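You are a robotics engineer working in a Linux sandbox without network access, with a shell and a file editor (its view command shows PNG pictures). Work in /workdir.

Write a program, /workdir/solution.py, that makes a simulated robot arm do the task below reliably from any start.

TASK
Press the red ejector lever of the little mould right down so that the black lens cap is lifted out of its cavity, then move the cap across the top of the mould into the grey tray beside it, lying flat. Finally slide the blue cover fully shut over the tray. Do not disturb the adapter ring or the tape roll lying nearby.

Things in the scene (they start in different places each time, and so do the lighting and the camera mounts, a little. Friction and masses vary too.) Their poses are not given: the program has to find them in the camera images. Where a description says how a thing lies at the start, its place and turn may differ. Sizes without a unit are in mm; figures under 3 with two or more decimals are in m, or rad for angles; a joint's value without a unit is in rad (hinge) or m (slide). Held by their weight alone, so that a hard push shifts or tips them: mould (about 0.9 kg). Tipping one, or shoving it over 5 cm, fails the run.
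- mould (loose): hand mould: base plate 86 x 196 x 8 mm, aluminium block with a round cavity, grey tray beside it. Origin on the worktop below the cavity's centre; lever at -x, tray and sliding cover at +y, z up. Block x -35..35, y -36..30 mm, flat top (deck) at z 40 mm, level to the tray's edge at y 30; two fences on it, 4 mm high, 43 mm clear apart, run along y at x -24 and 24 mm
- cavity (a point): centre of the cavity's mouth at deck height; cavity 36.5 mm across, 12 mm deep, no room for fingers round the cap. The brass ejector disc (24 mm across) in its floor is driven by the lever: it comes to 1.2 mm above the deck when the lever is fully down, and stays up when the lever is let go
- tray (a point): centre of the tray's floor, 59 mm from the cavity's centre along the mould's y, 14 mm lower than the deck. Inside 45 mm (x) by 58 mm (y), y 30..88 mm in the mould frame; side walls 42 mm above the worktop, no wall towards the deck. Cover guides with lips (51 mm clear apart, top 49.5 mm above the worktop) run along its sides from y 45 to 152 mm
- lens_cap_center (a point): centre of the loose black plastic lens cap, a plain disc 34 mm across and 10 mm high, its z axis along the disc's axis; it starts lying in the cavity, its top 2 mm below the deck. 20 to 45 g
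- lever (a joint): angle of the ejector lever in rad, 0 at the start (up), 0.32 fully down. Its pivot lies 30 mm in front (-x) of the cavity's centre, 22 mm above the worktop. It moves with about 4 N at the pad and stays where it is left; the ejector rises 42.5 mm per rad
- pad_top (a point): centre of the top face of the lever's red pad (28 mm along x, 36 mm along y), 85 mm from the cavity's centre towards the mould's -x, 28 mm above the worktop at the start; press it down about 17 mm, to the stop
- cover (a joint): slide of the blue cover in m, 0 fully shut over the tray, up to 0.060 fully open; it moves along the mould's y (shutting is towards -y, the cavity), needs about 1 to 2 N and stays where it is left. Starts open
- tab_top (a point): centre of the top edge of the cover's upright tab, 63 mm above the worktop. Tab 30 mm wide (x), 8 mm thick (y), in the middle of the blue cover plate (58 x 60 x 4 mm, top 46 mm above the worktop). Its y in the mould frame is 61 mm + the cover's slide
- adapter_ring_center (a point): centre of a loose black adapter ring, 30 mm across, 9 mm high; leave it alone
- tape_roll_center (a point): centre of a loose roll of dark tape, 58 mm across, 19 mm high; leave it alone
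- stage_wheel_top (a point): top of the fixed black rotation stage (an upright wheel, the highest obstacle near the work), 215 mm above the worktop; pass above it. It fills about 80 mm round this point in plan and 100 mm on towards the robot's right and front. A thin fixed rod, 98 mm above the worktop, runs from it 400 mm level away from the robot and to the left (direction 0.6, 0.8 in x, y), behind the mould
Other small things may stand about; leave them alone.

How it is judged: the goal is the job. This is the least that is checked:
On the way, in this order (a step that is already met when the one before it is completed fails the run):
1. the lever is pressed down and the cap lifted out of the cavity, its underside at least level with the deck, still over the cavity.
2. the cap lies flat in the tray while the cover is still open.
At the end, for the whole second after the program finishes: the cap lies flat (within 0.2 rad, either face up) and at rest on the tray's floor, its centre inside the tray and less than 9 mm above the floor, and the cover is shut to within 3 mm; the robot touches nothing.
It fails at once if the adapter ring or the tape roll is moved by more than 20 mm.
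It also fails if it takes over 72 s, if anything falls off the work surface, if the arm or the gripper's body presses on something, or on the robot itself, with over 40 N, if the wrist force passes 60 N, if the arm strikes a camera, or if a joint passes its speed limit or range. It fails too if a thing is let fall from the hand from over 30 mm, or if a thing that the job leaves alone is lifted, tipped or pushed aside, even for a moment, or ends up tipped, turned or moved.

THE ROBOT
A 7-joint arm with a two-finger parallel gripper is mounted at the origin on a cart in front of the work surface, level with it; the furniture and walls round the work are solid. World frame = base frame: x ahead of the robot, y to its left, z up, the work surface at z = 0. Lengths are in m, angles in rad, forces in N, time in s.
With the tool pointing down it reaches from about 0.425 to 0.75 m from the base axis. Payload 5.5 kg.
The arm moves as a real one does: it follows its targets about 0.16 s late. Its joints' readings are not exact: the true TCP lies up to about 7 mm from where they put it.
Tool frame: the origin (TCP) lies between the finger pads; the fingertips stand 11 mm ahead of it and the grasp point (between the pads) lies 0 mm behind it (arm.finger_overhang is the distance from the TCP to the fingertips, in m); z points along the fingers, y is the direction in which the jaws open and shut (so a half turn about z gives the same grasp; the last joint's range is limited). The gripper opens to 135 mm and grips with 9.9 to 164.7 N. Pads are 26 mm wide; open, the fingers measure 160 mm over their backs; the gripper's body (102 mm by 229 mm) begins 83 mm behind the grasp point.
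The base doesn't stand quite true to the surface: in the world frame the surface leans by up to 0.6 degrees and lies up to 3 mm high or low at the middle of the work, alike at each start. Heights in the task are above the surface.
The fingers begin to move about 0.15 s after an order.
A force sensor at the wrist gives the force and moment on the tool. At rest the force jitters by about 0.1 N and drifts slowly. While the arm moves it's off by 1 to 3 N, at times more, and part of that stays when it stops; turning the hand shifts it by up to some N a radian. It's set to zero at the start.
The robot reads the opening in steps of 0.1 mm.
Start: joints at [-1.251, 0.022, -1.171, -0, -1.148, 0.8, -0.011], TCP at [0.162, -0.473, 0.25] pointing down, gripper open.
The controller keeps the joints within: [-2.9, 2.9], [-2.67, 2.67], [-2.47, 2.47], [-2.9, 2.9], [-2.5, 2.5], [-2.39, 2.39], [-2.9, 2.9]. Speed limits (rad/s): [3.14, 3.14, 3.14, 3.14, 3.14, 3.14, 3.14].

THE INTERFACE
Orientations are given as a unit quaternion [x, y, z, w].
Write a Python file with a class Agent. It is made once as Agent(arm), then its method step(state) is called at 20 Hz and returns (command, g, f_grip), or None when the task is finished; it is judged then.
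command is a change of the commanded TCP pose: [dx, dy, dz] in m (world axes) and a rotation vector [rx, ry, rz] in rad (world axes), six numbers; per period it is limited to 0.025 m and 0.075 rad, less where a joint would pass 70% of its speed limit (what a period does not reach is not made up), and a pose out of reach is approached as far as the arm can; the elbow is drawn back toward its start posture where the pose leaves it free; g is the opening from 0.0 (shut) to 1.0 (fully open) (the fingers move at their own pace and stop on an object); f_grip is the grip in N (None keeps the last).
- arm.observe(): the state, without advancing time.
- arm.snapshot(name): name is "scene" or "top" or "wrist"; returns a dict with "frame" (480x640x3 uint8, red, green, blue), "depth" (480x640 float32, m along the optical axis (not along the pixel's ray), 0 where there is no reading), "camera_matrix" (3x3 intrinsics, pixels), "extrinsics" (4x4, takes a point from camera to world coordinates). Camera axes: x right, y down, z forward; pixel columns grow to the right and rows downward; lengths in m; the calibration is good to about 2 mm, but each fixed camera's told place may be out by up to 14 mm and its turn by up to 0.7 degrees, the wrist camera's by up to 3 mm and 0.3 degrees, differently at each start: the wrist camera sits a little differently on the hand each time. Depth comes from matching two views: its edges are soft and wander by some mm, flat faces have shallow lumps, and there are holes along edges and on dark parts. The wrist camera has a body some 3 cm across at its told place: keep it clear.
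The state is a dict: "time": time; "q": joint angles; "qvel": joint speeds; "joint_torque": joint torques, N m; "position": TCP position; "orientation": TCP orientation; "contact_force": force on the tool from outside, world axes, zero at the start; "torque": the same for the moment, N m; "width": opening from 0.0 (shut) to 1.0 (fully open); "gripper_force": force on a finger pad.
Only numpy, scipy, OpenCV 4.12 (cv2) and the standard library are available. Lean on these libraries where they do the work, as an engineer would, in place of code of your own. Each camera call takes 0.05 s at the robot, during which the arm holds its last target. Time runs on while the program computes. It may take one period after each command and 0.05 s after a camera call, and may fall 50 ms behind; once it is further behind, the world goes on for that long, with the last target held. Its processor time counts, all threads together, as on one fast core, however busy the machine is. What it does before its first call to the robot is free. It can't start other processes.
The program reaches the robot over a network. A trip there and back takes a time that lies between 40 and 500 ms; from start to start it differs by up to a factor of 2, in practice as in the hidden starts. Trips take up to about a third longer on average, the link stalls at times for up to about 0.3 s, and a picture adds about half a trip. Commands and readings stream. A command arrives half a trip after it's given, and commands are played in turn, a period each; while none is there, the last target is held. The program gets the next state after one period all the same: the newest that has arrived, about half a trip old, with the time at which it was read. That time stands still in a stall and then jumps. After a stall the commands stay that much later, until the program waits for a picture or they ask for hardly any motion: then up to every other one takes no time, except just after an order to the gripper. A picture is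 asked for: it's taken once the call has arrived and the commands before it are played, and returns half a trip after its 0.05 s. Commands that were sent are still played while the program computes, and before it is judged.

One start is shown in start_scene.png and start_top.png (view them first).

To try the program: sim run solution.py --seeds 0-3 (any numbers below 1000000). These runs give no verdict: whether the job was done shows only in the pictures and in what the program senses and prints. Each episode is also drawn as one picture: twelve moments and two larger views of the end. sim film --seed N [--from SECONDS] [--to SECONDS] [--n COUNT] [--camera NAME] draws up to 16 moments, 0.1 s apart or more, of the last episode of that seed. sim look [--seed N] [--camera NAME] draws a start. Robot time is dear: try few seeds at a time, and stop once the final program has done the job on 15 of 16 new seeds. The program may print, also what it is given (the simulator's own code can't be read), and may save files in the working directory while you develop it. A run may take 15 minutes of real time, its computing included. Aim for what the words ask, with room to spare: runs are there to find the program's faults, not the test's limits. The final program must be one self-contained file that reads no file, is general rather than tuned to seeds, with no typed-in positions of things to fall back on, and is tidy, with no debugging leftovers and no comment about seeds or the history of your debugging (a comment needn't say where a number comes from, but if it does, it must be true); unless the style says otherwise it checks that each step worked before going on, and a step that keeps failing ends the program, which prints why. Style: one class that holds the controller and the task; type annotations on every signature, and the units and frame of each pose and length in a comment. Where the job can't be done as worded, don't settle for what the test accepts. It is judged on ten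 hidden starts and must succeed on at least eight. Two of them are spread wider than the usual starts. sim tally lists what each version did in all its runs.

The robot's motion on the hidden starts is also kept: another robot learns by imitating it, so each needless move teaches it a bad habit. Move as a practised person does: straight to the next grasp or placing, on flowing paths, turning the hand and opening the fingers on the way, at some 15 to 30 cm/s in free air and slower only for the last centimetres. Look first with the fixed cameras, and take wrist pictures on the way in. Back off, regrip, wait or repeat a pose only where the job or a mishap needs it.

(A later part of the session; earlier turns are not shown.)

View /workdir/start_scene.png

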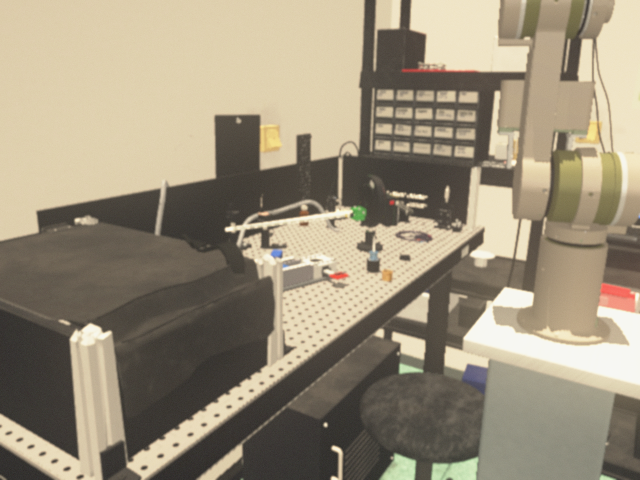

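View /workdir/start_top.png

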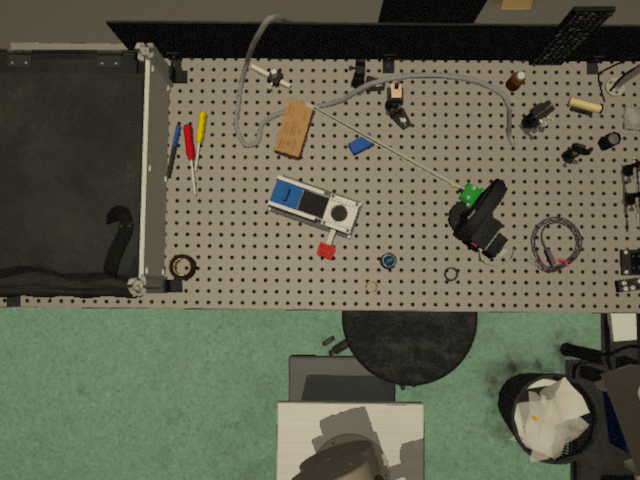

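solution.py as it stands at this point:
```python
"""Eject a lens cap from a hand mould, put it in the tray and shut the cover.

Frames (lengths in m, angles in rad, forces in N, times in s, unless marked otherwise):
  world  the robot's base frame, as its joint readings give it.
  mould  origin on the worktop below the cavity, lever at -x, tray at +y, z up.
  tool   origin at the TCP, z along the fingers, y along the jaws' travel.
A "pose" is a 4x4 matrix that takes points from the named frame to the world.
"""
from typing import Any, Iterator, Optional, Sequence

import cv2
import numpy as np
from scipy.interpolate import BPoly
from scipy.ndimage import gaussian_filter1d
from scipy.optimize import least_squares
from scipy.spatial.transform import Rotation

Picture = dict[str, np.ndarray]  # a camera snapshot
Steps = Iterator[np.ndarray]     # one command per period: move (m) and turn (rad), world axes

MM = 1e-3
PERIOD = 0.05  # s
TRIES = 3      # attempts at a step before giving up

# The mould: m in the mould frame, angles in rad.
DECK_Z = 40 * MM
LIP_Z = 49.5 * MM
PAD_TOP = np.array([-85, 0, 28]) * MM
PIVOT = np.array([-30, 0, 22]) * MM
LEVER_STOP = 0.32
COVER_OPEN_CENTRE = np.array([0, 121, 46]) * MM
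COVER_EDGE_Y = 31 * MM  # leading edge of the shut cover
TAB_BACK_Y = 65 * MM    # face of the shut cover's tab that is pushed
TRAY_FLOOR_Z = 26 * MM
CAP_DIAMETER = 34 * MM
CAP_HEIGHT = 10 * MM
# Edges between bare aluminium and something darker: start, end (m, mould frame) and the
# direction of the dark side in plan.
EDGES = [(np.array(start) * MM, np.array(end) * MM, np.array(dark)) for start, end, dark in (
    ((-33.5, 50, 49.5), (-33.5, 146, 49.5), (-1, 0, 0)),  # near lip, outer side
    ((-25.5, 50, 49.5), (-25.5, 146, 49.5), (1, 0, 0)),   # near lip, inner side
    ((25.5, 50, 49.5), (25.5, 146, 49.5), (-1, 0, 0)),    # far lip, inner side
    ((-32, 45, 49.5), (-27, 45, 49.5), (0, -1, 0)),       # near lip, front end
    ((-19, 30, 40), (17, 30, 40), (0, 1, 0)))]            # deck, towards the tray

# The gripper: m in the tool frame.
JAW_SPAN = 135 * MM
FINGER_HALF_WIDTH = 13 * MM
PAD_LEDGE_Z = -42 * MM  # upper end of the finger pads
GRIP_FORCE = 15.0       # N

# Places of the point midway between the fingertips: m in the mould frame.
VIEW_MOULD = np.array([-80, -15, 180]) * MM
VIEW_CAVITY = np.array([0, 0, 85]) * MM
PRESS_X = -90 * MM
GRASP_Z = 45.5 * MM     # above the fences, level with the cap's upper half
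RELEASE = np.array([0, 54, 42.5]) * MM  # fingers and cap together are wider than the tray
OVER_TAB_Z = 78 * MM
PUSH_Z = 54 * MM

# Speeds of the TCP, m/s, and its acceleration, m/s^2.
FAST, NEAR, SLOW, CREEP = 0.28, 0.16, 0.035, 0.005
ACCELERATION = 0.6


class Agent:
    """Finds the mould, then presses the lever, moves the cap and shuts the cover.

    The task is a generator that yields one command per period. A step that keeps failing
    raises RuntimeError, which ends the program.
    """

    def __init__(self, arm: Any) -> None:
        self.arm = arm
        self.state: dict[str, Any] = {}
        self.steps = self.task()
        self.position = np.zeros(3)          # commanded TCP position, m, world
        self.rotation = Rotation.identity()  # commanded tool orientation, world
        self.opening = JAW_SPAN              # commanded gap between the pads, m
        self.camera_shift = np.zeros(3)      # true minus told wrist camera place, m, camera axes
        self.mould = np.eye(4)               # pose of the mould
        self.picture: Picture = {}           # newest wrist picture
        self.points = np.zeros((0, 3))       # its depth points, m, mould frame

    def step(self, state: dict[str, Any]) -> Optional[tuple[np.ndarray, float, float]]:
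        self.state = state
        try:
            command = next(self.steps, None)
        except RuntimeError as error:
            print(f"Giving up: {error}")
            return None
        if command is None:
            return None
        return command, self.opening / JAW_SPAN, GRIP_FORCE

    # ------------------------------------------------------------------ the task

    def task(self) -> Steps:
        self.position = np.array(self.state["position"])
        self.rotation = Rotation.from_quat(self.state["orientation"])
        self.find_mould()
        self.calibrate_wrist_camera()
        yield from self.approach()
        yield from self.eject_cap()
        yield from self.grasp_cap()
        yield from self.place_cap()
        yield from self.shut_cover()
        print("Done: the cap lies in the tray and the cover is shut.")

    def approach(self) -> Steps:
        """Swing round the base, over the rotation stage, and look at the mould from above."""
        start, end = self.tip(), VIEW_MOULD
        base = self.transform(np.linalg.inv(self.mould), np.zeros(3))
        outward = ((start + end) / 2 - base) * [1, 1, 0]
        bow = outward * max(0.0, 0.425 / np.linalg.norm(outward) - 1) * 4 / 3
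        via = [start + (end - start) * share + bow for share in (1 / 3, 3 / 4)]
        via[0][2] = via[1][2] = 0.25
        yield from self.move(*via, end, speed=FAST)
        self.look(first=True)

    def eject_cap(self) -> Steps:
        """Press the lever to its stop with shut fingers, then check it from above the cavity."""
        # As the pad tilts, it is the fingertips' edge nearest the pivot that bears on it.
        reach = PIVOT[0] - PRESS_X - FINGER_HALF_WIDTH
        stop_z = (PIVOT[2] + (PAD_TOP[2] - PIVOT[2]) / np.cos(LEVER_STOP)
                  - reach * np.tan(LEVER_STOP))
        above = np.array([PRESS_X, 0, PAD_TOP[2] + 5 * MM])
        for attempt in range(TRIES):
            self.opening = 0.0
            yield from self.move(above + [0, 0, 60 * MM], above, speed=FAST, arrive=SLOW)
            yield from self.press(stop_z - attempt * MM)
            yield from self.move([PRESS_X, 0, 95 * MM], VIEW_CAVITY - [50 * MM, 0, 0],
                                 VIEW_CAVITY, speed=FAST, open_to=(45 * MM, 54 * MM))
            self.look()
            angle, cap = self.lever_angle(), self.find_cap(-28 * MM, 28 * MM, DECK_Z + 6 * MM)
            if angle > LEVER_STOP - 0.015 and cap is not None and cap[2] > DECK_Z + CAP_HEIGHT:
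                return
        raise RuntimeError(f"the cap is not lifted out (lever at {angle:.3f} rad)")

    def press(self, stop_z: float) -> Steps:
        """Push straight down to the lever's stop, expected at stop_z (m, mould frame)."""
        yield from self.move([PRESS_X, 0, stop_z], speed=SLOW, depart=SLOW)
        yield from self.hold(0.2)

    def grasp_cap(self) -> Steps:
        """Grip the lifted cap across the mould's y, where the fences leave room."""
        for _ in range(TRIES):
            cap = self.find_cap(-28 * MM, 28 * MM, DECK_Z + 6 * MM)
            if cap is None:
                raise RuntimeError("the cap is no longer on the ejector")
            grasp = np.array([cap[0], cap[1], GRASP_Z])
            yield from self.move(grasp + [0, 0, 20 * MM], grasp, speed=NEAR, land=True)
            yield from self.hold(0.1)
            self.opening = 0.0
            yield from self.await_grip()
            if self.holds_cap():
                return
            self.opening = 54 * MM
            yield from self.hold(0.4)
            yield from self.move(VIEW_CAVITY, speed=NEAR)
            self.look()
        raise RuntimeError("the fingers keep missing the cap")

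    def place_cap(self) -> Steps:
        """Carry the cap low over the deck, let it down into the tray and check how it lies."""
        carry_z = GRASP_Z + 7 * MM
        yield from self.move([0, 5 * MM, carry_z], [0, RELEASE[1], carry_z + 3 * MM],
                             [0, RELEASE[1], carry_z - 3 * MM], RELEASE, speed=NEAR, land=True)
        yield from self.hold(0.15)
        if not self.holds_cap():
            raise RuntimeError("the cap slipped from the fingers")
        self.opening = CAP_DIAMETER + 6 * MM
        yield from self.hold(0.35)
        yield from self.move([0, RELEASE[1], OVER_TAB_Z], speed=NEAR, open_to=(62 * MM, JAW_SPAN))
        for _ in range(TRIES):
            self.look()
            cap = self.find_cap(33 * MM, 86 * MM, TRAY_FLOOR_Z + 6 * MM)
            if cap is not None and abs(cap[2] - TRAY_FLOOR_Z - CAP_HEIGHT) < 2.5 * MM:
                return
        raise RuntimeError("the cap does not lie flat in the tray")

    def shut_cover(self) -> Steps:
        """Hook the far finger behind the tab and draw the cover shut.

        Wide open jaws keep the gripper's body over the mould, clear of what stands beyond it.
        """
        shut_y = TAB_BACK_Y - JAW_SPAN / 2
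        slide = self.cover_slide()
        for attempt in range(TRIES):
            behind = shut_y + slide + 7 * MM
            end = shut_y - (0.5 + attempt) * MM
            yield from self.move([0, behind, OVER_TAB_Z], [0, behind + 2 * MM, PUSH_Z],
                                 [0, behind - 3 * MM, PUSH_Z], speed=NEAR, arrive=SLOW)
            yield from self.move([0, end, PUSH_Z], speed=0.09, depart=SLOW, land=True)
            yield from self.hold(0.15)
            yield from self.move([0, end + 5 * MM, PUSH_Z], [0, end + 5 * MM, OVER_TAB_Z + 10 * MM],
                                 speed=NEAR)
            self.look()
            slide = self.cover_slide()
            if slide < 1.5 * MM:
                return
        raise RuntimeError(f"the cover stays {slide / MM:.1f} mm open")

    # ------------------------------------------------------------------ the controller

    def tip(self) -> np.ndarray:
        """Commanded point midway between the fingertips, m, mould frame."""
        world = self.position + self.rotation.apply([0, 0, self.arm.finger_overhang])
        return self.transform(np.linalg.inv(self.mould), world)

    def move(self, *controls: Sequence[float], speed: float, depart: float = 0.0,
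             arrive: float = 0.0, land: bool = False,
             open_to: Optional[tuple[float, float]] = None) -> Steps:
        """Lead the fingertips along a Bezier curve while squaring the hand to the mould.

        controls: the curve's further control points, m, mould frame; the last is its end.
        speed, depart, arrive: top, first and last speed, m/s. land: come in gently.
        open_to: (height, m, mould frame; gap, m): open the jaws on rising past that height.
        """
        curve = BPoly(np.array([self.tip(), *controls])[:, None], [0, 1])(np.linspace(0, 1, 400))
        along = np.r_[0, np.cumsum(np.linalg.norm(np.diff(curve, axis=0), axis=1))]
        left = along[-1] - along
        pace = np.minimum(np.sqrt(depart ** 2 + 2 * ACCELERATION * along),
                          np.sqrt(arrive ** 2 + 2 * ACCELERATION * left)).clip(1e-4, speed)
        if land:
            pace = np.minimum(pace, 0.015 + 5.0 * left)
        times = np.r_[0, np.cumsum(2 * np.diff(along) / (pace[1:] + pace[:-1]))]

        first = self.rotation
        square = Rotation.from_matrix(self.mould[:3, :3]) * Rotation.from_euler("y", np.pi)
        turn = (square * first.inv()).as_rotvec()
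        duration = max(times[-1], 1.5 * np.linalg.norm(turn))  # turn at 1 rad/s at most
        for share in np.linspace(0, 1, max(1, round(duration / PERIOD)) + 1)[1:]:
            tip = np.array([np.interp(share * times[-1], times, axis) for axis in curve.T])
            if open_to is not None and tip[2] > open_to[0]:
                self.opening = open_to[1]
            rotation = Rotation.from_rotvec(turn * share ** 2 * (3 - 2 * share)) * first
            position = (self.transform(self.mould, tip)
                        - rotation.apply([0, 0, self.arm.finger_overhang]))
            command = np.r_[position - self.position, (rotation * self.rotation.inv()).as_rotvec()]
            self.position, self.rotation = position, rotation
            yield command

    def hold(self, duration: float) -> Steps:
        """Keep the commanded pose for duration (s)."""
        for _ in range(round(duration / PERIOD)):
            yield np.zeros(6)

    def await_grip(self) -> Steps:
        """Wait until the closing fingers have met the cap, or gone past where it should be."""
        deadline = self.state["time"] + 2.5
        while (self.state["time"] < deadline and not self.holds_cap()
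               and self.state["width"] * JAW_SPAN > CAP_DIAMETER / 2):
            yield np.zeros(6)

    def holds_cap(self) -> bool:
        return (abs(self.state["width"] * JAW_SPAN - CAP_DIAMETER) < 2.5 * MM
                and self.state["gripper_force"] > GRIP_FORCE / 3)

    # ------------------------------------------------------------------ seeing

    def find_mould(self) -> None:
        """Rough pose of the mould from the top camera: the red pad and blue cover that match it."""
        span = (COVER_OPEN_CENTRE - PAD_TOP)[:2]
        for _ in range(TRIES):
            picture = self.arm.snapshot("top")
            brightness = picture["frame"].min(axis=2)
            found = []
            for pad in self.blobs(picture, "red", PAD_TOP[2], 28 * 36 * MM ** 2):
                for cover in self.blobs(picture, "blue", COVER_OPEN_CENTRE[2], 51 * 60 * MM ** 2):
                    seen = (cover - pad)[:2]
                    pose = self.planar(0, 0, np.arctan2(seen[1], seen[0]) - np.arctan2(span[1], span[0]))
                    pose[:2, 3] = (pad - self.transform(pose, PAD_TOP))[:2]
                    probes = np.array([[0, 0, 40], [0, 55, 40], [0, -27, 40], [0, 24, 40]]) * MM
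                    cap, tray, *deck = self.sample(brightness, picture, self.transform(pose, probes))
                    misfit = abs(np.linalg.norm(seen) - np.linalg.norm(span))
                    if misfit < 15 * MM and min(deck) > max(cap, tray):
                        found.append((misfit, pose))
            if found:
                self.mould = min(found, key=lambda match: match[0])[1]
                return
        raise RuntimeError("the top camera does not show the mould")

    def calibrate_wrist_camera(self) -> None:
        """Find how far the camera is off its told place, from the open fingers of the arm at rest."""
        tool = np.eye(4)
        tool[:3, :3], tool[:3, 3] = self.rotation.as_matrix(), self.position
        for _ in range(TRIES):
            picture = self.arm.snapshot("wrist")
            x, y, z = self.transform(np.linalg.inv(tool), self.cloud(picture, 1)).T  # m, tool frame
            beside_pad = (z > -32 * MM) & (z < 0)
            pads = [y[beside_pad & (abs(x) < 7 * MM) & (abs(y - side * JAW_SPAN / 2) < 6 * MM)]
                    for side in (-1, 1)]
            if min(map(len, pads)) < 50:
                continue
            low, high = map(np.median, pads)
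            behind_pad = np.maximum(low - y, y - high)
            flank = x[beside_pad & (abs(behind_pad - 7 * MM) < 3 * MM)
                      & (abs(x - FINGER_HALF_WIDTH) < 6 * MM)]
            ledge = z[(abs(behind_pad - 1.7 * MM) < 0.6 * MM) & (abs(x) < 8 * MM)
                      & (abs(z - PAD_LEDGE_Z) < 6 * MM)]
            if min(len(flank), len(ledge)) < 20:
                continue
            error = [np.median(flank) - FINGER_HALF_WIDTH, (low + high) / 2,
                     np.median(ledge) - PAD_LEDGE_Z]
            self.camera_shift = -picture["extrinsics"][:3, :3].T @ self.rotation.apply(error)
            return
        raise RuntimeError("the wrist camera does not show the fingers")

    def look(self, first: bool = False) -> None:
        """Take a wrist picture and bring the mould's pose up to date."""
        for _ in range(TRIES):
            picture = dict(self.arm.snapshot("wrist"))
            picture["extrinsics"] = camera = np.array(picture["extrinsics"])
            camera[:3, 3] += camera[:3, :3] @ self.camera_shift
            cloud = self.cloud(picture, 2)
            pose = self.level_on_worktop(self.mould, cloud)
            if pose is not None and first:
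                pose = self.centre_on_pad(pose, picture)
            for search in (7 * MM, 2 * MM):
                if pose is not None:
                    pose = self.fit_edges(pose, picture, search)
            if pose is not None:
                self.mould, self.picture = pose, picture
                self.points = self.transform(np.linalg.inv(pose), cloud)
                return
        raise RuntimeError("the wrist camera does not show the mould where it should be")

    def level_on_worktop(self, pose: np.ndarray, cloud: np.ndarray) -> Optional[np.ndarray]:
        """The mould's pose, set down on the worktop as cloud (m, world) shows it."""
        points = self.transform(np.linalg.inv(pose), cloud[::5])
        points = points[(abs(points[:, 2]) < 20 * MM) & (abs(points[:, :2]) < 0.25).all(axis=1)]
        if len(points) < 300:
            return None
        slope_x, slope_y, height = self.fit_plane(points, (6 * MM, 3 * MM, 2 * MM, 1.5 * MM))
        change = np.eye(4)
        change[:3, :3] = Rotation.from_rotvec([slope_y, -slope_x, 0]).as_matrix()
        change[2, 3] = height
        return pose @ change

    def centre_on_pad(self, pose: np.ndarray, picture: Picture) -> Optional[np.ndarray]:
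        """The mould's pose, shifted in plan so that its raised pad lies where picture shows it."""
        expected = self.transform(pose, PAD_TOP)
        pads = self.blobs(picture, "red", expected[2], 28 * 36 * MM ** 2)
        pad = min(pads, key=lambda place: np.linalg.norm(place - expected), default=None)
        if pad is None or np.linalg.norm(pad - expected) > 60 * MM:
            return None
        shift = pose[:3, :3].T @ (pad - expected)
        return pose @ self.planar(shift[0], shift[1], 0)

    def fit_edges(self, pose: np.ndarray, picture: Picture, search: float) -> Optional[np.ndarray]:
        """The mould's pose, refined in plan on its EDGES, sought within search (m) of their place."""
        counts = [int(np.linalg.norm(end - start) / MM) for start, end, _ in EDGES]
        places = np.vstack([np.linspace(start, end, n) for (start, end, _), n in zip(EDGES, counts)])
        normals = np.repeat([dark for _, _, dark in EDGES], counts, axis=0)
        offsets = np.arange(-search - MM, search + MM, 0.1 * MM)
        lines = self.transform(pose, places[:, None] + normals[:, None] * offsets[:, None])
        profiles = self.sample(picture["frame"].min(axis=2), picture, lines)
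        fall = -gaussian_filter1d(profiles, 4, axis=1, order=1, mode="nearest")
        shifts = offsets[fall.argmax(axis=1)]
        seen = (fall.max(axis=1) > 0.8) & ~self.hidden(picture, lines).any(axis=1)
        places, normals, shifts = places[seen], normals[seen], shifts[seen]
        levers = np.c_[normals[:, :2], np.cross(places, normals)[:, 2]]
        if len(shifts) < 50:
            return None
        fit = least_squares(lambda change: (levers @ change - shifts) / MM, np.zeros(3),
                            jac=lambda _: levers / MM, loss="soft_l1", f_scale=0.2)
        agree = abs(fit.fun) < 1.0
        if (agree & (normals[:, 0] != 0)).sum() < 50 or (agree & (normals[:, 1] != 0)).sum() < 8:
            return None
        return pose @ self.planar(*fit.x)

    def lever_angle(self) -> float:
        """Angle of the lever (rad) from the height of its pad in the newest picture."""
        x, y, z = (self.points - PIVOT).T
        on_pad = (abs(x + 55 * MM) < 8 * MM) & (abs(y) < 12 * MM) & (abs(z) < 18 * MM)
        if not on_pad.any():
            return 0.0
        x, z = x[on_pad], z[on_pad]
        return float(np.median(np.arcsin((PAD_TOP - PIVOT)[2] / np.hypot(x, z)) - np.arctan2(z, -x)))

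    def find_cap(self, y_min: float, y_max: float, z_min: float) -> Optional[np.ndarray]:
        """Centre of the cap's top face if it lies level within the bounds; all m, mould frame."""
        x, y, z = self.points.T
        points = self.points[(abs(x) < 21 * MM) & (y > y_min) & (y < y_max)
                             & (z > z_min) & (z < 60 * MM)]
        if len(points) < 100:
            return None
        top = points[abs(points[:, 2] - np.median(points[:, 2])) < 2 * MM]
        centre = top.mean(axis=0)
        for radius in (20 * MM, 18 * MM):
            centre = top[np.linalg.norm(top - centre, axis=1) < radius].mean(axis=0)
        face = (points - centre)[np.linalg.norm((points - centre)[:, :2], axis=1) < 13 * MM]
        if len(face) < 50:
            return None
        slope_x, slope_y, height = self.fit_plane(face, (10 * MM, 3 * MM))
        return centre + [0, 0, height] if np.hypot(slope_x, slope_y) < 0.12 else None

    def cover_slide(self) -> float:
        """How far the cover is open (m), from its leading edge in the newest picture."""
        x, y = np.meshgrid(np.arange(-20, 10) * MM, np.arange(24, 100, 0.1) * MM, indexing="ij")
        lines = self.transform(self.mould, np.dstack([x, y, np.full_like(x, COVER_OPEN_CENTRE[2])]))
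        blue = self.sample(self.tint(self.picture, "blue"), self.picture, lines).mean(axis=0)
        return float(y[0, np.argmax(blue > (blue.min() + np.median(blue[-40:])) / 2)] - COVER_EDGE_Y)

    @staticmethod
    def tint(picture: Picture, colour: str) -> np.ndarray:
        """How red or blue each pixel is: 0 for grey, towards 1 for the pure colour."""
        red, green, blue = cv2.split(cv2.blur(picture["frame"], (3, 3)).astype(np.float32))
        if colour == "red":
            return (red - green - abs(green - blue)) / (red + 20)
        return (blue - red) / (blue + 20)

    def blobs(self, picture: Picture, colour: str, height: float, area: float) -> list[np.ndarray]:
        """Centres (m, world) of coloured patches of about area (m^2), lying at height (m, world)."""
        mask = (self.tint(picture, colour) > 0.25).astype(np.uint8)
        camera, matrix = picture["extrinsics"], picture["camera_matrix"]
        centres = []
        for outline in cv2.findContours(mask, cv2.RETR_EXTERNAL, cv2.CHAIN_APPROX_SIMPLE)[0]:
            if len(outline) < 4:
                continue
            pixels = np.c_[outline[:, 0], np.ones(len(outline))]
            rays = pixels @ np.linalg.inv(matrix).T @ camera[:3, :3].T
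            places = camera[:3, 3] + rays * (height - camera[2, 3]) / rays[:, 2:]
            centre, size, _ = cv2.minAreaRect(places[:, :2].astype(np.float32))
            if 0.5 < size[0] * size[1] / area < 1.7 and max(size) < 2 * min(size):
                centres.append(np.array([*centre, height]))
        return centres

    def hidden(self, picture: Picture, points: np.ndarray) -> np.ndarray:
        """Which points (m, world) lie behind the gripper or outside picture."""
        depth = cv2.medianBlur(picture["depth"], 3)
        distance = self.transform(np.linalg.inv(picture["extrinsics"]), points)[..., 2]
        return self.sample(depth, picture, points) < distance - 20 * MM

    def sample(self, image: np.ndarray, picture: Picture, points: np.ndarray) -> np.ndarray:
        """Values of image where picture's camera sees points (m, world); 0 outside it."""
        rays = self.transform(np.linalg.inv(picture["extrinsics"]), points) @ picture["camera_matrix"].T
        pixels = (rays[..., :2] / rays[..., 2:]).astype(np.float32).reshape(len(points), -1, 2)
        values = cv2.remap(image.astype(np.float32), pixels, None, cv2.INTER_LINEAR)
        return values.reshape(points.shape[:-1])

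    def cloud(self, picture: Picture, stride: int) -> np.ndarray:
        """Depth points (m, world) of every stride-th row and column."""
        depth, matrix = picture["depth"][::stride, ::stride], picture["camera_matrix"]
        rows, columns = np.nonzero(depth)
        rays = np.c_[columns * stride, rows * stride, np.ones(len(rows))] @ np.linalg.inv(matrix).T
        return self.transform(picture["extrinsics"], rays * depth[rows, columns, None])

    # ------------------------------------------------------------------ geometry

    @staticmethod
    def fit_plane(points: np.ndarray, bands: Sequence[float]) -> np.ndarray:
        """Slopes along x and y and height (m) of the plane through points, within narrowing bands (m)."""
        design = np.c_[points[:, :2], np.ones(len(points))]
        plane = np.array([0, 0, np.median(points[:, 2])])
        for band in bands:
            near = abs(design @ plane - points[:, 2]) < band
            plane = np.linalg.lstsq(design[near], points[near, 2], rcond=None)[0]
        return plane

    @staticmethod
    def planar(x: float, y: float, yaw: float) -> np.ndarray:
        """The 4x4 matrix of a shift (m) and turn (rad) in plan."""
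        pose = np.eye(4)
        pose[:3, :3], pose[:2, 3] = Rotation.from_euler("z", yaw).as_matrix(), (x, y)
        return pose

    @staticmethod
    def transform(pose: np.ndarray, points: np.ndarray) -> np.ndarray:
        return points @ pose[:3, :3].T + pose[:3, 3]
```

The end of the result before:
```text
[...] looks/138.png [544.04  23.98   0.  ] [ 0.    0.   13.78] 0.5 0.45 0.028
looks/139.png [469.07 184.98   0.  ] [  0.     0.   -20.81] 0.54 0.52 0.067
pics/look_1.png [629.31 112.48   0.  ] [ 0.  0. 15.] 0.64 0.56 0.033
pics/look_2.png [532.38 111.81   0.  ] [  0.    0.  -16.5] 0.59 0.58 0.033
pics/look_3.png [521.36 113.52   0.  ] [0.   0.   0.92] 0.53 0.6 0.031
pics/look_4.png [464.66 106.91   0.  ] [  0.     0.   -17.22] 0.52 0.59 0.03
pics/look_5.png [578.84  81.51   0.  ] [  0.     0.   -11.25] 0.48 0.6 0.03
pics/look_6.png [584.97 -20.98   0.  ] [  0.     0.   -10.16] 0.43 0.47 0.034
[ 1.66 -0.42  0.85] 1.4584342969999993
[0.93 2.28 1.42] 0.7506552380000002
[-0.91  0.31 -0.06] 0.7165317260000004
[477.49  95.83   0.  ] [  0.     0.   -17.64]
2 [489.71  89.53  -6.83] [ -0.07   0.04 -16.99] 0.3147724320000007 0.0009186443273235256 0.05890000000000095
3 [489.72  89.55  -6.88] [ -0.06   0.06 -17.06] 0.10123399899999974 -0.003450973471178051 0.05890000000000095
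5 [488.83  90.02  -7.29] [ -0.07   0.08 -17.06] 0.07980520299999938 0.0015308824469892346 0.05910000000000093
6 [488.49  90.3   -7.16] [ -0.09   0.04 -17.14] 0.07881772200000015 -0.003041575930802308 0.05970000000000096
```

```bash
cd /workdir; python3 - <<'E'
s=open('solution.py').read()
s=s.replace('''        return points @ pose[:3, :3].T + pose[:3, 3]
''','''        """Points (m, last axis x, y, z) taken through the 4x4 matrix pose."""
        return cv2.transform(points.reshape(-1, 1, 3), pose[:3]).reshape(points.shape)
''')
s=s.replace('''        rays = np.c_[columns * stride, rows * stride, np.ones(len(rows))] @ np.linalg.inv(matrix).T
        return self.transform(picture["extrinsics"], rays * depth[rows, columns, None])''','''        rays = np.c_[(columns * stride - matrix[0, 2]) / matrix[0, 0],
                     (rows * stride - matrix[1, 2]) / matrix[1, 1], np.ones(len(rows))]
        return self.transform(picture["extrinsics"], rays * depth[rows, columns, None])''')
s=s.replace('''        rays = self.transform(np.linalg.inv(picture["extrinsics"]), points) @ picture["camera_matrix"].T
''','''        projection = picture["camera_matrix"] @ np.linalg.inv(picture["extrinsics"])[:3]
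        rays = self.transform(projection, points)
''')
s=s.replace("> 0.25).astype","> 0.22).astype")
s=s.replace('''        self.arm = arm
''','''        cv2.setNumThreads(1)
        self.arm = arm
''')
open('solution.py','w').write(s)
E
python3 off1.py | tail -9
cat > devtail.py <<'E'

import pickle, time
np.set_printoptions(precision=2,suppress=True,linewidth=200)
Base=Agent
class Spy:
    def __init__(s,arm,a): s.arm=arm;s.a=a;s.finger_overhang=arm.finger_overhang
    def snapshot(s,n):
        p=s.arm.snapshot(n);s.a.pics.append(dict(p,name=n,i=len(s.a.log),st=s.arm.observe()));return p
    def observe(s): return s.arm.observe()
class Agent(Base):
    def __init__(s,arm):
        s.log=[];s.pics=[];s.phase='';super().__init__(Spy(arm,s))
    def step(s,st):
        r=super().step(st)
        s.log.append(dict(st=st,tip=s.tip(),mould=s.mould.copy(),open=s.opening,phase=s.phase,pos=s.position.copy(),cmd=None if r is None else r[0]))
        if r is None:
            f=f'data/r_{int(time.time()*1000)}.pkl';pickle.dump((s.log,s.pics,s.camera_shift),open(f,'wb'));print(f)
        return r
    def calibrate_wrist_camera(s):
        print('top',s.mould[:3,3]*1e3)
        super().calibrate_wrist_camera();print('shift',s.rotation.inv().apply(s.pics[-1]['extrinsics'][:3,:3]@s.camera_shift)*1e3)
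    def look(s,*a,**k):
        super().look(*a,**k)
        c1=s.find_cap(-.028,.028,.046);c2=s.find_cap(.033,.086,.032)
        print(f"t={s.state['time']:.1f}",s.mould[:3,3]*1e3,Rotation.from_matrix(s.mould[:3,:3]).as_euler('xyz',degrees=True),'lever %.3f slide %.1f'%(s.lever_angle(),s.cover_slide()*1e3),'cap',None if c1 is None else c1*1e3,None if c2 is None else c2*1e3)
def _wrap(n):
    def f(s,*a,**k):
        old=s.phase;s.phase=n;r=yield from getattr(Base,n)(s,*a,**k);s.phase=old;return r
    setattr(Agent,n,f)
for _n in ('approach','eject_cap','press','grasp_cap','place_cap','shut_cover'):_wrap(_n)
E
cat > slowtail.py <<'E'
def _slow(s,stop_z):
    s.phase='press';print('stop_z',stop_z)
    yield from s.move([PRESS_X,0,stop_z+4*MM],speed=.02,depart=SLOW)
    for c in s.move([PRESS_X,0,stop_z-4*MM],speed=.002):
        yield c
        if s.state['contact_force'][2]>8.5: break
    yield from s.hold(1.)
    s.phase='eject_cap'
Agent.press=_slow
E
cat > pl.py <<'E'
import pickle,glob,sys,numpy as np
np.set_printoptions(precision=2,suppress=True,linewidth=200)
log,pics,_=pickle.load(open(sorted(glob.glob('data/r_*'))[int(sys.argv[1])],'rb'))
from scipy.spatial.transform import Rotation as R
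for i,l in enumerate(log):
    if l['phase'] in sys.argv[3:] and i%int(sys.argv[2])==0:
        st=l['st'];M=l['mould'];tip=(st['position']+R.from_quat(st['orientation']).apply([0,0,.011])-M[:3,3])@M[:3,:3]
        print(i,l['phase'],'%.2f'%st['time'],l['tip']*1e3,tip*1e3,st['contact_force']@M[:3,:3],'%.1f %.1f %.1f'%(l['open']*1e3,st['width']*135,st['gripper_force']))
E
cat solution.py devtail.py slowtail.py > dev.py; sim run dev.py --seeds 4; python3 pl.py -1 2 eject_cap press grasp_cap place_cap shut_cover
```

```text
pics/look_6.png [585.74 -20.5    0.  ] [  0.     0.   -10.02] 0.43 0.47 0.022
[ 1.66 -0.42  0.85] 0.29068195000000063
[0.93 2.28 1.42] 0.035183573999999496
[-0.91  0.31 -0.06] 0.038375600000000176
[477.32  95.58   0.  ] [  0.    0.  -17.7]
2 [489.71  89.53  -6.83] [ -0.07   0.04 -16.99] 0.0562181810000002 0.000989119316453381 0.05890000000000095
3 [489.72  89.55  -6.88] [ -0.06   0.06 -17.06] 0.045621664999999645 -0.0034510128910045096 0.05890000000000095
5 [488.83  90.01  -7.29] [ -0.07   0.08 -17.06] 0.040010630999999464 0.0015308178131046568 0.05910000000000093
6 [488.49  90.3   -7.16] [ -0.09   0.04 -17.14] 0.04254853700000005 -0.0030418257660487363 0.05970000000000096
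seed 4: ran (17.84 s, 0.26 s of it while the program computed)
  peaks (forces smoothed over 0.04 s; joint_speed as a share of its limit): {'wrist_N': 12.03, 'joint_speed': 0.21}
  printed:
    top [477.56  95.65   0.  ]
    shift [-0.97  0.3  -0.3 ]
    t=3.7 [489.59  89.6   -6.64] [ -0.08   0.03 -17.02] lever -0.001 slide -7.0 cap None None
    stop_z 0.012745574615511667
    t=9.8 [488.92  90.2   -7.09] [ -0.06   0.07 -17.1 ] lever 0.318 slide 59.0 cap [-0.42  0.01 51.87] None
    t=13.5 [488.8   90.37  -7.03] [ -0.09   0.05 -17.02] lever 0.292 slide 59.8 cap None [-3.04 58.22 36.39]
    t=15.9 [489.09  90.08  -7.15] [ -0.06   0.08 -17.05] lever 0.290 slide -0.9 cap None [-4.99 49.74 46.01]
    Done: the cap lies in the tray and the cover is shut.
    data/r_1799217294669.pkl
seed 4 drawn, picture: /workdir/pics/film_4_4.png
1 run
58 eject_cap 4.42 [-93.4  -11.71 183.51] [-93.7  -12.27 187.82] [ 0.74 -0.29  0.1 ] 0.0 135.0 0.0
60 eject_cap 4.50 [-93.06 -10.56 174.35] [-93.62 -12.15 187.79] [ 0.79 -0.13 -0.16] 0.0 135.0 0.0
62 eject_cap 4.61 [-92.53  -8.73 159.06] [-93.54 -12.07 187.77] [ 0.9  -0.25  0.09] 0.0 135.0 0.0
64 eject_cap 4.69 [-91.85  -6.36 137.63] [-93.51 -12.   187.72] [ 0.95 -0.15  0.12] 0.0 135.0 0.0
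66 eject_cap 4.80 [-91.1   -3.78 110.52] [-93.45 -11.76 186.37] [ 1.09 -0.62  1.34] 0.0 131.6 0.0
68 eject_cap 4.92 [-90.5   -1.73  83.1 ] [-93.   -10.67 179.03] [0.47 0.02 1.27] 0.0 109.9 0.0
70 eject_cap 5.02 [-90.17  -0.59  61.11] [-92.54  -9.19 167.7 ] [ 0.89 -0.17  0.75] 0.0 91.7 0.0
72 eject_cap 5.12 [-90.03  -0.12  45.25] [-91.95  -7.09 149.5 ] [ 1.15 -0.28  0.11] 0.0 71.4 0.0
74 eject_cap 5.21 [-90.    -0.01  35.54] [-91.25  -4.79 128.04] [ 1.46 -0.05 -0.83] 0.0 53.0 0.0
76 press 5.33 [-90.     0.    32.02] [-90.48  -2.13  97.49] [ 0.62 -0.31 -0.05] 0.0 29.4 0.0
78 press 5.42 [-90.     0.    30.07] [-90.28  -0.77  75.56] [-0.1   0.   -1.56] 0.0 11.0 0.0
80 press 5.52 [-90.     0.    28.12] [-90.17  -0.06  56.47] [ 0.81  0.87 -2.23] 0.0 1.3 0.0
82 press 5.61 [-90.     0.    26.17] [-89.85  -0.42  44.1 ] [ 1.5   0.23 -0.73] 0.0 0.4 0.0
84 press 5.72 [-90.     0.    24.22] [-89.8   -0.37  35.98] [ 1.16 -0.46  0.52] 0.0 0.4 0.0
86 press 5.82 [-90.     0.    22.27] [-89.7   -0.34  32.5 ] [ 0.63 -0.6   0.39] 0.0 0.4 0.0
88 press 5.92 [-90.     0.    20.32] [-89.67  -0.25  30.01] [-0.78 -0.54  4.53] 0.0 0.4 2.4
90 press 6.03 [-90.     0.    18.37] [-89.79  -0.34  28.14] [-1.52  0.24  5.68] 0.0 0.4 2.8
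92 press 6.09 [-90.     0.    16.75] [-89.83  -0.35  26.8 ] [-1.41  0.55  5.5 ] 0.0 0.4 2.8
94 press 6.18 [-90.     0.    16.56] [-89.89  -0.37  24.98] [-1.61  0.25  5.63] 0.0 0.4 2.8
96 press 6.32 [-90.     0.    16.36] [-89.87  -0.39  22.37] [-1.55 -0.27  5.57] 0.0 0.4 2.8
98 press 6.40 [-90.     0.    16.16] [-89.79  -0.36  20.76] [-0.51 -0.75  5.8 ] 0.0 0.4 2.8
100 press 6.51 [-90.     0.    15.96] [-89.69  -0.31  18.84] [ 0.22 -1.27  4.79] 0.0 0.4 2.6
102 press 6.62 [-90.    -0.    15.76] [-89.56  -0.24  17.85] [ 0.68 -1.93  5.02] 0.0 0.4 2.4
104 press 6.72 [-90.     0.    15.56] [-89.55  -0.24  17.37] [ 1.05 -2.11  4.75] 0.0 0.4 2.3
106 press 6.83 [-90.    -0.    15.36] [-89.54  -0.22  16.99] [ 1.41 -1.83  5.02] 0.0 0.4 2.2
108 press 6.91 [-90.     0.    15.16] [-89.53  -0.21  16.79] [ 1.73 -1.71  4.99] 0.0 0.4 2.2
110 press 7.01 [-90.     0.    14.96] [-89.51  -0.2   16.55] [ 2.15 -1.59  5.08] 0.0 0.4 2.2
112 press 7.10 [-90.     0.    14.75] [-89.51  -0.18  16.36] [ 1.97 -1.63  5.14] 0.0 0.4 2.2
114 press 7.17 [-90.    -0.    14.55] [-89.49  -0.2   16.2 ] [ 2.27 -1.45  5.18] 0.0 0.4 2.2
116 press 7.33 [-90.     0.    14.35] [-89.46  -0.17  15.89] [ 2.88 -1.04  5.35] 0.0 0.4 2.1
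118 press 7.42 [-90.     0.    14.15] [-89.45  -0.17  15.71] [ 2.51 -0.91  5.1 ] 0.0 0.4 2.2
120 press 7.53 [-90.     0.    13.95] [-89.47  -0.15  15.51] [ 2.87 -1.16  5.38] 0.0 0.4 2.1
122 press 7.62 [-90.     0.    13.75] [-89.43  -0.14  15.33] [ 2.61 -1.03  5.23] 0.0 0.4 2.1
124 press 7.72 [-90.     0.    13.55] [-89.38  -0.13  15.16] [ 2.4  -1.16  6.5 ] 0.0 0.4 2.8
126 press 7.82 [-90.     0.    13.35] [-89.37  -0.14  15.08] [ 2.28 -1.48  8.38] 0.0 0.4 3.7
128 press 7.91 [-90.     0.    13.35] [-89.37  -0.14  14.95] [ 1.47 -1.43  9.28] 0.0 0.4 4.3
130 press 8.01 [-90.     0.    13.35] [-89.4   -0.13  14.84] [ 0.97 -1.34 10.07] 0.0 0.4 4.7
132 press 8.07 [-90.     0.    13.35] [-89.44  -0.15  14.73] [ 0.7  -1.32 10.09] 0.0 0.4 4.9
134 press 8.22 [-90.     0.    13.35] [-89.45  -0.15  14.51] [ 0.09 -0.55 10.66] 0.0 0.4 5.1
136 press 8.32 [-90.     0.    13.35] [-89.52  -0.18  14.4 ] [-0.29 -0.18 10.46] 0.0 0.4 5.3
138 press 8.42 [-90.     0.    13.35] [-89.54  -0.16  14.32] [-0.75 -0.48 10.83] 0.0 0.4 5.4
140 press 8.52 [-90.     0.    13.35] [-89.51  -0.16  14.3 ] [-1.19 -0.4  11.03] 0.0 0.4 5.5
142 press 8.59 [-90.     0.    13.35] [-89.54  -0.18  14.24] [-1.14 -0.53 10.94] 0.0 0.4 5.5
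144 press 8.68 [-90.     0.    13.35] [-89.52  -0.16  14.21] [-1.51 -0.56 11.19] 0.0 0.4 5.6
146 press 8.81 [-90.     0.    13.35] [-89.56  -0.2   14.15] [-1.71 -0.65 11.25] 0.0 0.4 5.7
148 eject_cap 8.92 [-89.98   0.    16.46] [-89.54  -0.2   14.11] [-1.94 -0.25 11.29] 0.0 0.4 5.8
150 eject_cap 9.03 [-89.66   0.    25.78] [-89.54  -0.16  14.07] [-2.33 -0.37 11.38] 0.0 0.4 5.9
152 eject_cap 9.11 [-87.97   0.    41.2 ] [-89.57  -0.19  14.02] [-2.22 -0.46 11.58] 0.0 0.4 5.9
154 eject_cap 9.21 [-81.62   0.    61.9 ] [-89.55  -0.22  14.01] [-2.53 -0.47 11.82] 54.0 0.4 6.0
156 eject_cap 9.32 [-62.29   0.    80.45] [-89.59  -0.21  14.  ] [-2.49 -0.53 11.69] 54.0 0.4 6.0
158 eject_cap 9.41 [-38.04   0.    85.17] [-89.26  -0.05  14.76] [-0.56 -2.22  7.57] 54.0 0.4 4.5
160 eject_cap 9.53 [-19.42   0.    85.29] [-89.52  -0.17  25.11] [ 1.09 -0.46 -1.11] 54.0 0.4 0.0
162 eject_cap 9.61 [-7.    0.   85.06] [-87.79   0.57  39.72] [ 0.22 -0.73 -0.83] 54.0 0.7 0.0
164 eject_cap 9.72 [-0.78  0.   85.  ] [-74.24   2.45  65.18] [-0.31  1.02  3.46] 54.0 17.5 0.0
166 grasp_cap 9.80 [ 0.71 -0.35 84.73] [-61.03   1.36  76.51] [ 0.56 -1.95  2.81] 54.0 32.2 0.0
168 grasp_cap 10.36 [ 0.4  -0.25 79.02] [-0.43 -0.04 85.66] [ 0.79 -0.02 -0.54] 54.0 54.0 0.0
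170 grasp_cap 10.46 [-0.06 -0.1  67.76] [ 0.3  -0.43 85.82] [ 0.42 -0.26 -0.05] 54.0 54.0 0.0
172 grasp_cap 10.56 [-0.31 -0.02 58.01] [ 0.65 -0.59 85.92] [ 0.85 -0.21 -0.  ] 54.0 54.0 0.0
174 grasp_cap 10.64 [-0.39  0.   52.02] [ 0.77 -0.67 85.69] [ 0.45 -0.27  0.12] 54.0 54.0 0.0
176 grasp_cap 10.75 [-0.42  0.01 48.35] [ 1.18 -0.49 84.63] [ 1.31 -0.5   0.94] 54.0 54.0 0.0
178 grasp_cap 10.86 [-0.42  0.01 46.09] [ 0.84 -0.64 75.93] [0.65 0.09 0.19] 54.0 54.0 0.0
180 grasp_cap 10.96 [-0.42  0.01 45.5 ] [ 0.58 -0.75 65.18] [ 1.55 -0.01  0.06] 54.0 54.0 0.0
182 grasp_cap 11.06 [-0.42  0.01 45.5 ] [ 0.07 -0.97 56.93] [0.1  0.91 0.08] 0.0 54.0 0.0
184 grasp_cap 11.15 [-0.42  0.01 45.5 ] [-0.05 -1.04 51.97] [ 0.97 -0.2   0.05] 0.0 54.0 0.0
186 grasp_cap 11.27 [-0.42  0.01 45.5 ] [ 0.01 -1.03 48.21] [0.75 0.01 0.14] 0.0 54.0 0.0
188 grasp_cap 11.37 [-0.42  0.01 45.5 ] [ 0.05 -1.04 46.79] [ 0.13 -0.04 -0.04] 0.0 54.0 0.0
190 grasp_cap 11.44 [-0.42  0.01 45.5 ] [ 0.07 -1.   46.4 ] [0.45 0.1  0.16] 0.0 54.0 0.0
192 grasp_cap 11.53 [-0.42  0.01 45.5 ] [ 0.14 -1.   46.22] [ 0.44  0.18 -0.05] 0.0 50.7 0.0
194 place_cap 11.64 [-0.39  0.54 46.07] [ 0.25 -0.9  46.16] [ 0.72 -0.36  0.06] 0.0 33.6 15.2
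196 place_cap 11.74 [-0.24  6.16 48.65] [ 0.29 -0.89 46.15] [ 0.27 -0.02  1.11] 0.0 33.6 15.0
198 place_cap 11.87 [-0.12 18.35 51.02] [ 0.37 -0.85 46.13] [ 0.36 -0.19  1.85] 0.0 33.6 15.0
200 place_cap 11.96 [-0.04 34.24 51.95] [ 0.43 -0.84 46.08] [ 0.14 -0.24  2.65] 0.0 33.6 15.0
202 place_cap 12.06 [-0.01 45.26 50.99] [ 0.38 -0.83 46.01] [ 0.3  -0.12  4.54] 0.0 33.6 15.0
204 place_cap 12.16 [-0.   51.46 48.7 ] [-0.58  0.45 45.06] [ 0.17 -2.25  4.68] 0.0 33.6 15.0
206 place_cap 12.26 [-0.   53.75 45.52] [-0.08  8.12 46.14] [ 0.75  0.33 -0.8 ] 0.0 33.6 15.0
208 place_cap 12.36 [-0.   54.   43.13] [ 0.12 20.99 48.99] [ 1.54 -0.5   0.44] 0.0 33.6 15.0
210 place_cap 12.46 [ 0.  54.  42.5] [ 0.59 34.71 50.51] [ 0.81  0.42 -0.13] 0.0 33.6 15.0
212 place_cap 12.57 [ 0.  54.  42.5] [ 0.53 45.3  49.82] [ 0.48  0.44 -0.16] 0.0 33.6 15.0
214 place_cap 12.65 [ 0.  54.  42.5] [ 0.39 49.97 48.06] [ 1.35  1.07 -0.03] 40.0 33.6 15.0
216 place_cap 12.76 [ 0.  54.  42.5] [-0.23 52.14 45.5 ] [ 0.24  0.2  -0.38] 40.0 33.6 15.0
218 place_cap 12.86 [ 0.  54.  42.5] [-0.39 52.69 44.4 ] [ 0.66  0.05 -0.45] 40.0 33.6 15.0
220 place_cap 12.96 [ 0.   54.   43.21] [-0.44 52.76 44.06] [ 0.58 -0.28 -0.4 ] 40.0 33.6 15.0
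222 place_cap 13.04 [ 0.  54.  48.9] [-0.47 52.73 43.98] [ 0.83 -0.2   0.2 ] 40.0 36.5 0.0
224 place_cap 13.17 [ 0.   54.   60.25] [-0.49 52.72 43.92] [ 0.52 -0.18  0.06] 40.0 39.7 0.0
226 place_cap 13.24 [ 0.  54.  71.6] [ 0.22 53.17 43.89] [0.53 0.25 0.08] 135.0 40.0 0.0
228 place_cap 13.34 [ 0.   54.   77.29] [ 0.59 53.48 43.87] [ 0.48 -0.16  0.2 ] 135.0 40.0 0.0
230 shut_cover 13.47 [ 0.25 54.57 77.94] [ 2.26 54.23 45.38] [ 1.19 -0.05 -0.69] 135.0 40.0 0.0
232 shut_cover 13.98 [ 0.13 59.47 75.08] [ 0.89 53.57 77.7 ] [0.45 0.18 0.54] 135.0 105.1 0.0
234 shut_cover 14.07 [ 0.03 63.61 64.61] [ 0.39 53.93 77.98] [ 0.91  0.21 -0.05] 135.0 122.1 0.0
236 shut_cover 14.19 [ 0.   63.08 55.48] [ 0.33 53.91 78.28] [ 0.89 -0.03  0.04] 135.0 134.0 0.0
238 shut_cover 14.29 [ 0.   58.81 54.  ] [ 0.17 55.09 78.9 ] [ 0.55 -0.82 -0.72] 135.0 134.8 0.0
240 shut_cover 14.39 [ 0.   50.36 54.  ] [-1.32 57.85 78.66] [ 0.4  -0.49  0.85] 135.0 135.0 0.0
242 shut_cover 14.47 [ 0.   41.39 54.  ] [-1.85 60.45 75.43] [-0.09 -1.58  1.96] 135.0 135.0 0.0
244 shut_cover 14.59 [ 0.   32.41 54.  ] [ 0.62 63.51 66.11] [ 1.22 -0.69  0.32] 135.0 135.0 0.0
246 shut_cover 14.69 [ 0.   23.44 54.  ] [-0.91 62.13 59.18] [-0.49  1.08 -0.28] 135.0 135.0 0.0
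248 shut_cover 14.77 [ 0.   14.46 54.  ] [-1.58 58.14 54.56] [ 1.7  -0.16 -1.48] 135.0 135.0 0.0
250 shut_cover 14.89 [ 0.    6.54 54.  ] [-0.41 49.68 52.39] [ 0.58  2.07 -2.7 ] 135.0 135.0 0.7
252 shut_cover 14.99 [ 0.    1.61 54.  ] [-0.38 40.41 52.85] [-0.08  1.43 -1.38] 135.0 135.0 0.7
254 shut_cover 15.08 [ 0.   -1.38 54.  ] [-0.24 31.71 53.51] [-0.07  1.34 -1.96] 135.0 135.0 0.7
256 shut_cover 15.18 [ 0. -3. 54.] [-0.09 23.13 53.98] [ 0.52  1.72 -2.54] 135.0 135.0 0.7
258 shut_cover 15.26 [ 0. -3. 54.] [-0.   15.63 54.29] [ 1.19  0.8  -0.22] 135.0 135.0 0.7
260 shut_cover 15.36 [ 0.   -2.32 54.17] [-0.    8.11 54.46] [ 1.29  0.28 -1.33] 135.0 135.0 0.6
262 shut_cover 15.49 [ 0.    0.13 59.12] [ 0.    1.61 54.54] [ 0.55  1.32 -0.98] 135.0 135.0 0.6
264 shut_cover 15.56 [ 0.    1.53 70.33] [-0.02 -0.38 54.55] [ 0.84  0.37 -1.12] 135.0 135.0 0.5
266 shut_cover 15.68 [ 0.    1.95 81.63] [ 0.02 -2.08 54.57] [ 0.99  0.76 -0.59] 135.0 135.0 0.5
268 shut_cover 15.78 [ 0.    2.   87.29] [ 0.01 -2.33 54.59] [ 0.98  0.84 -0.17] 135.0 135.0 0.5
```

View /workdir/pics/film_4_4.png

```bash
cd /workdir; cat > wp.py <<'E'
import pickle,glob,sys,numpy as np,cv2
rows=[]
for f in sorted(glob.glob('data/r_*'))[-int(sys.argv[1]):]:
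    log,pics,_=pickle.load(open(f,'rb'))
    ims=[p['frame'][60:420,100:580,::-1] for p in pics[2:]]
    ims=ims[-4:];ims+=[np.zeros_like(ims[0])]*(4-len(ims))
    rows.append(np.hstack(ims))
cv2.imwrite('m.png',np.vstack(rows))
E
python3 wp.py 1
```

View /workdir/m.png

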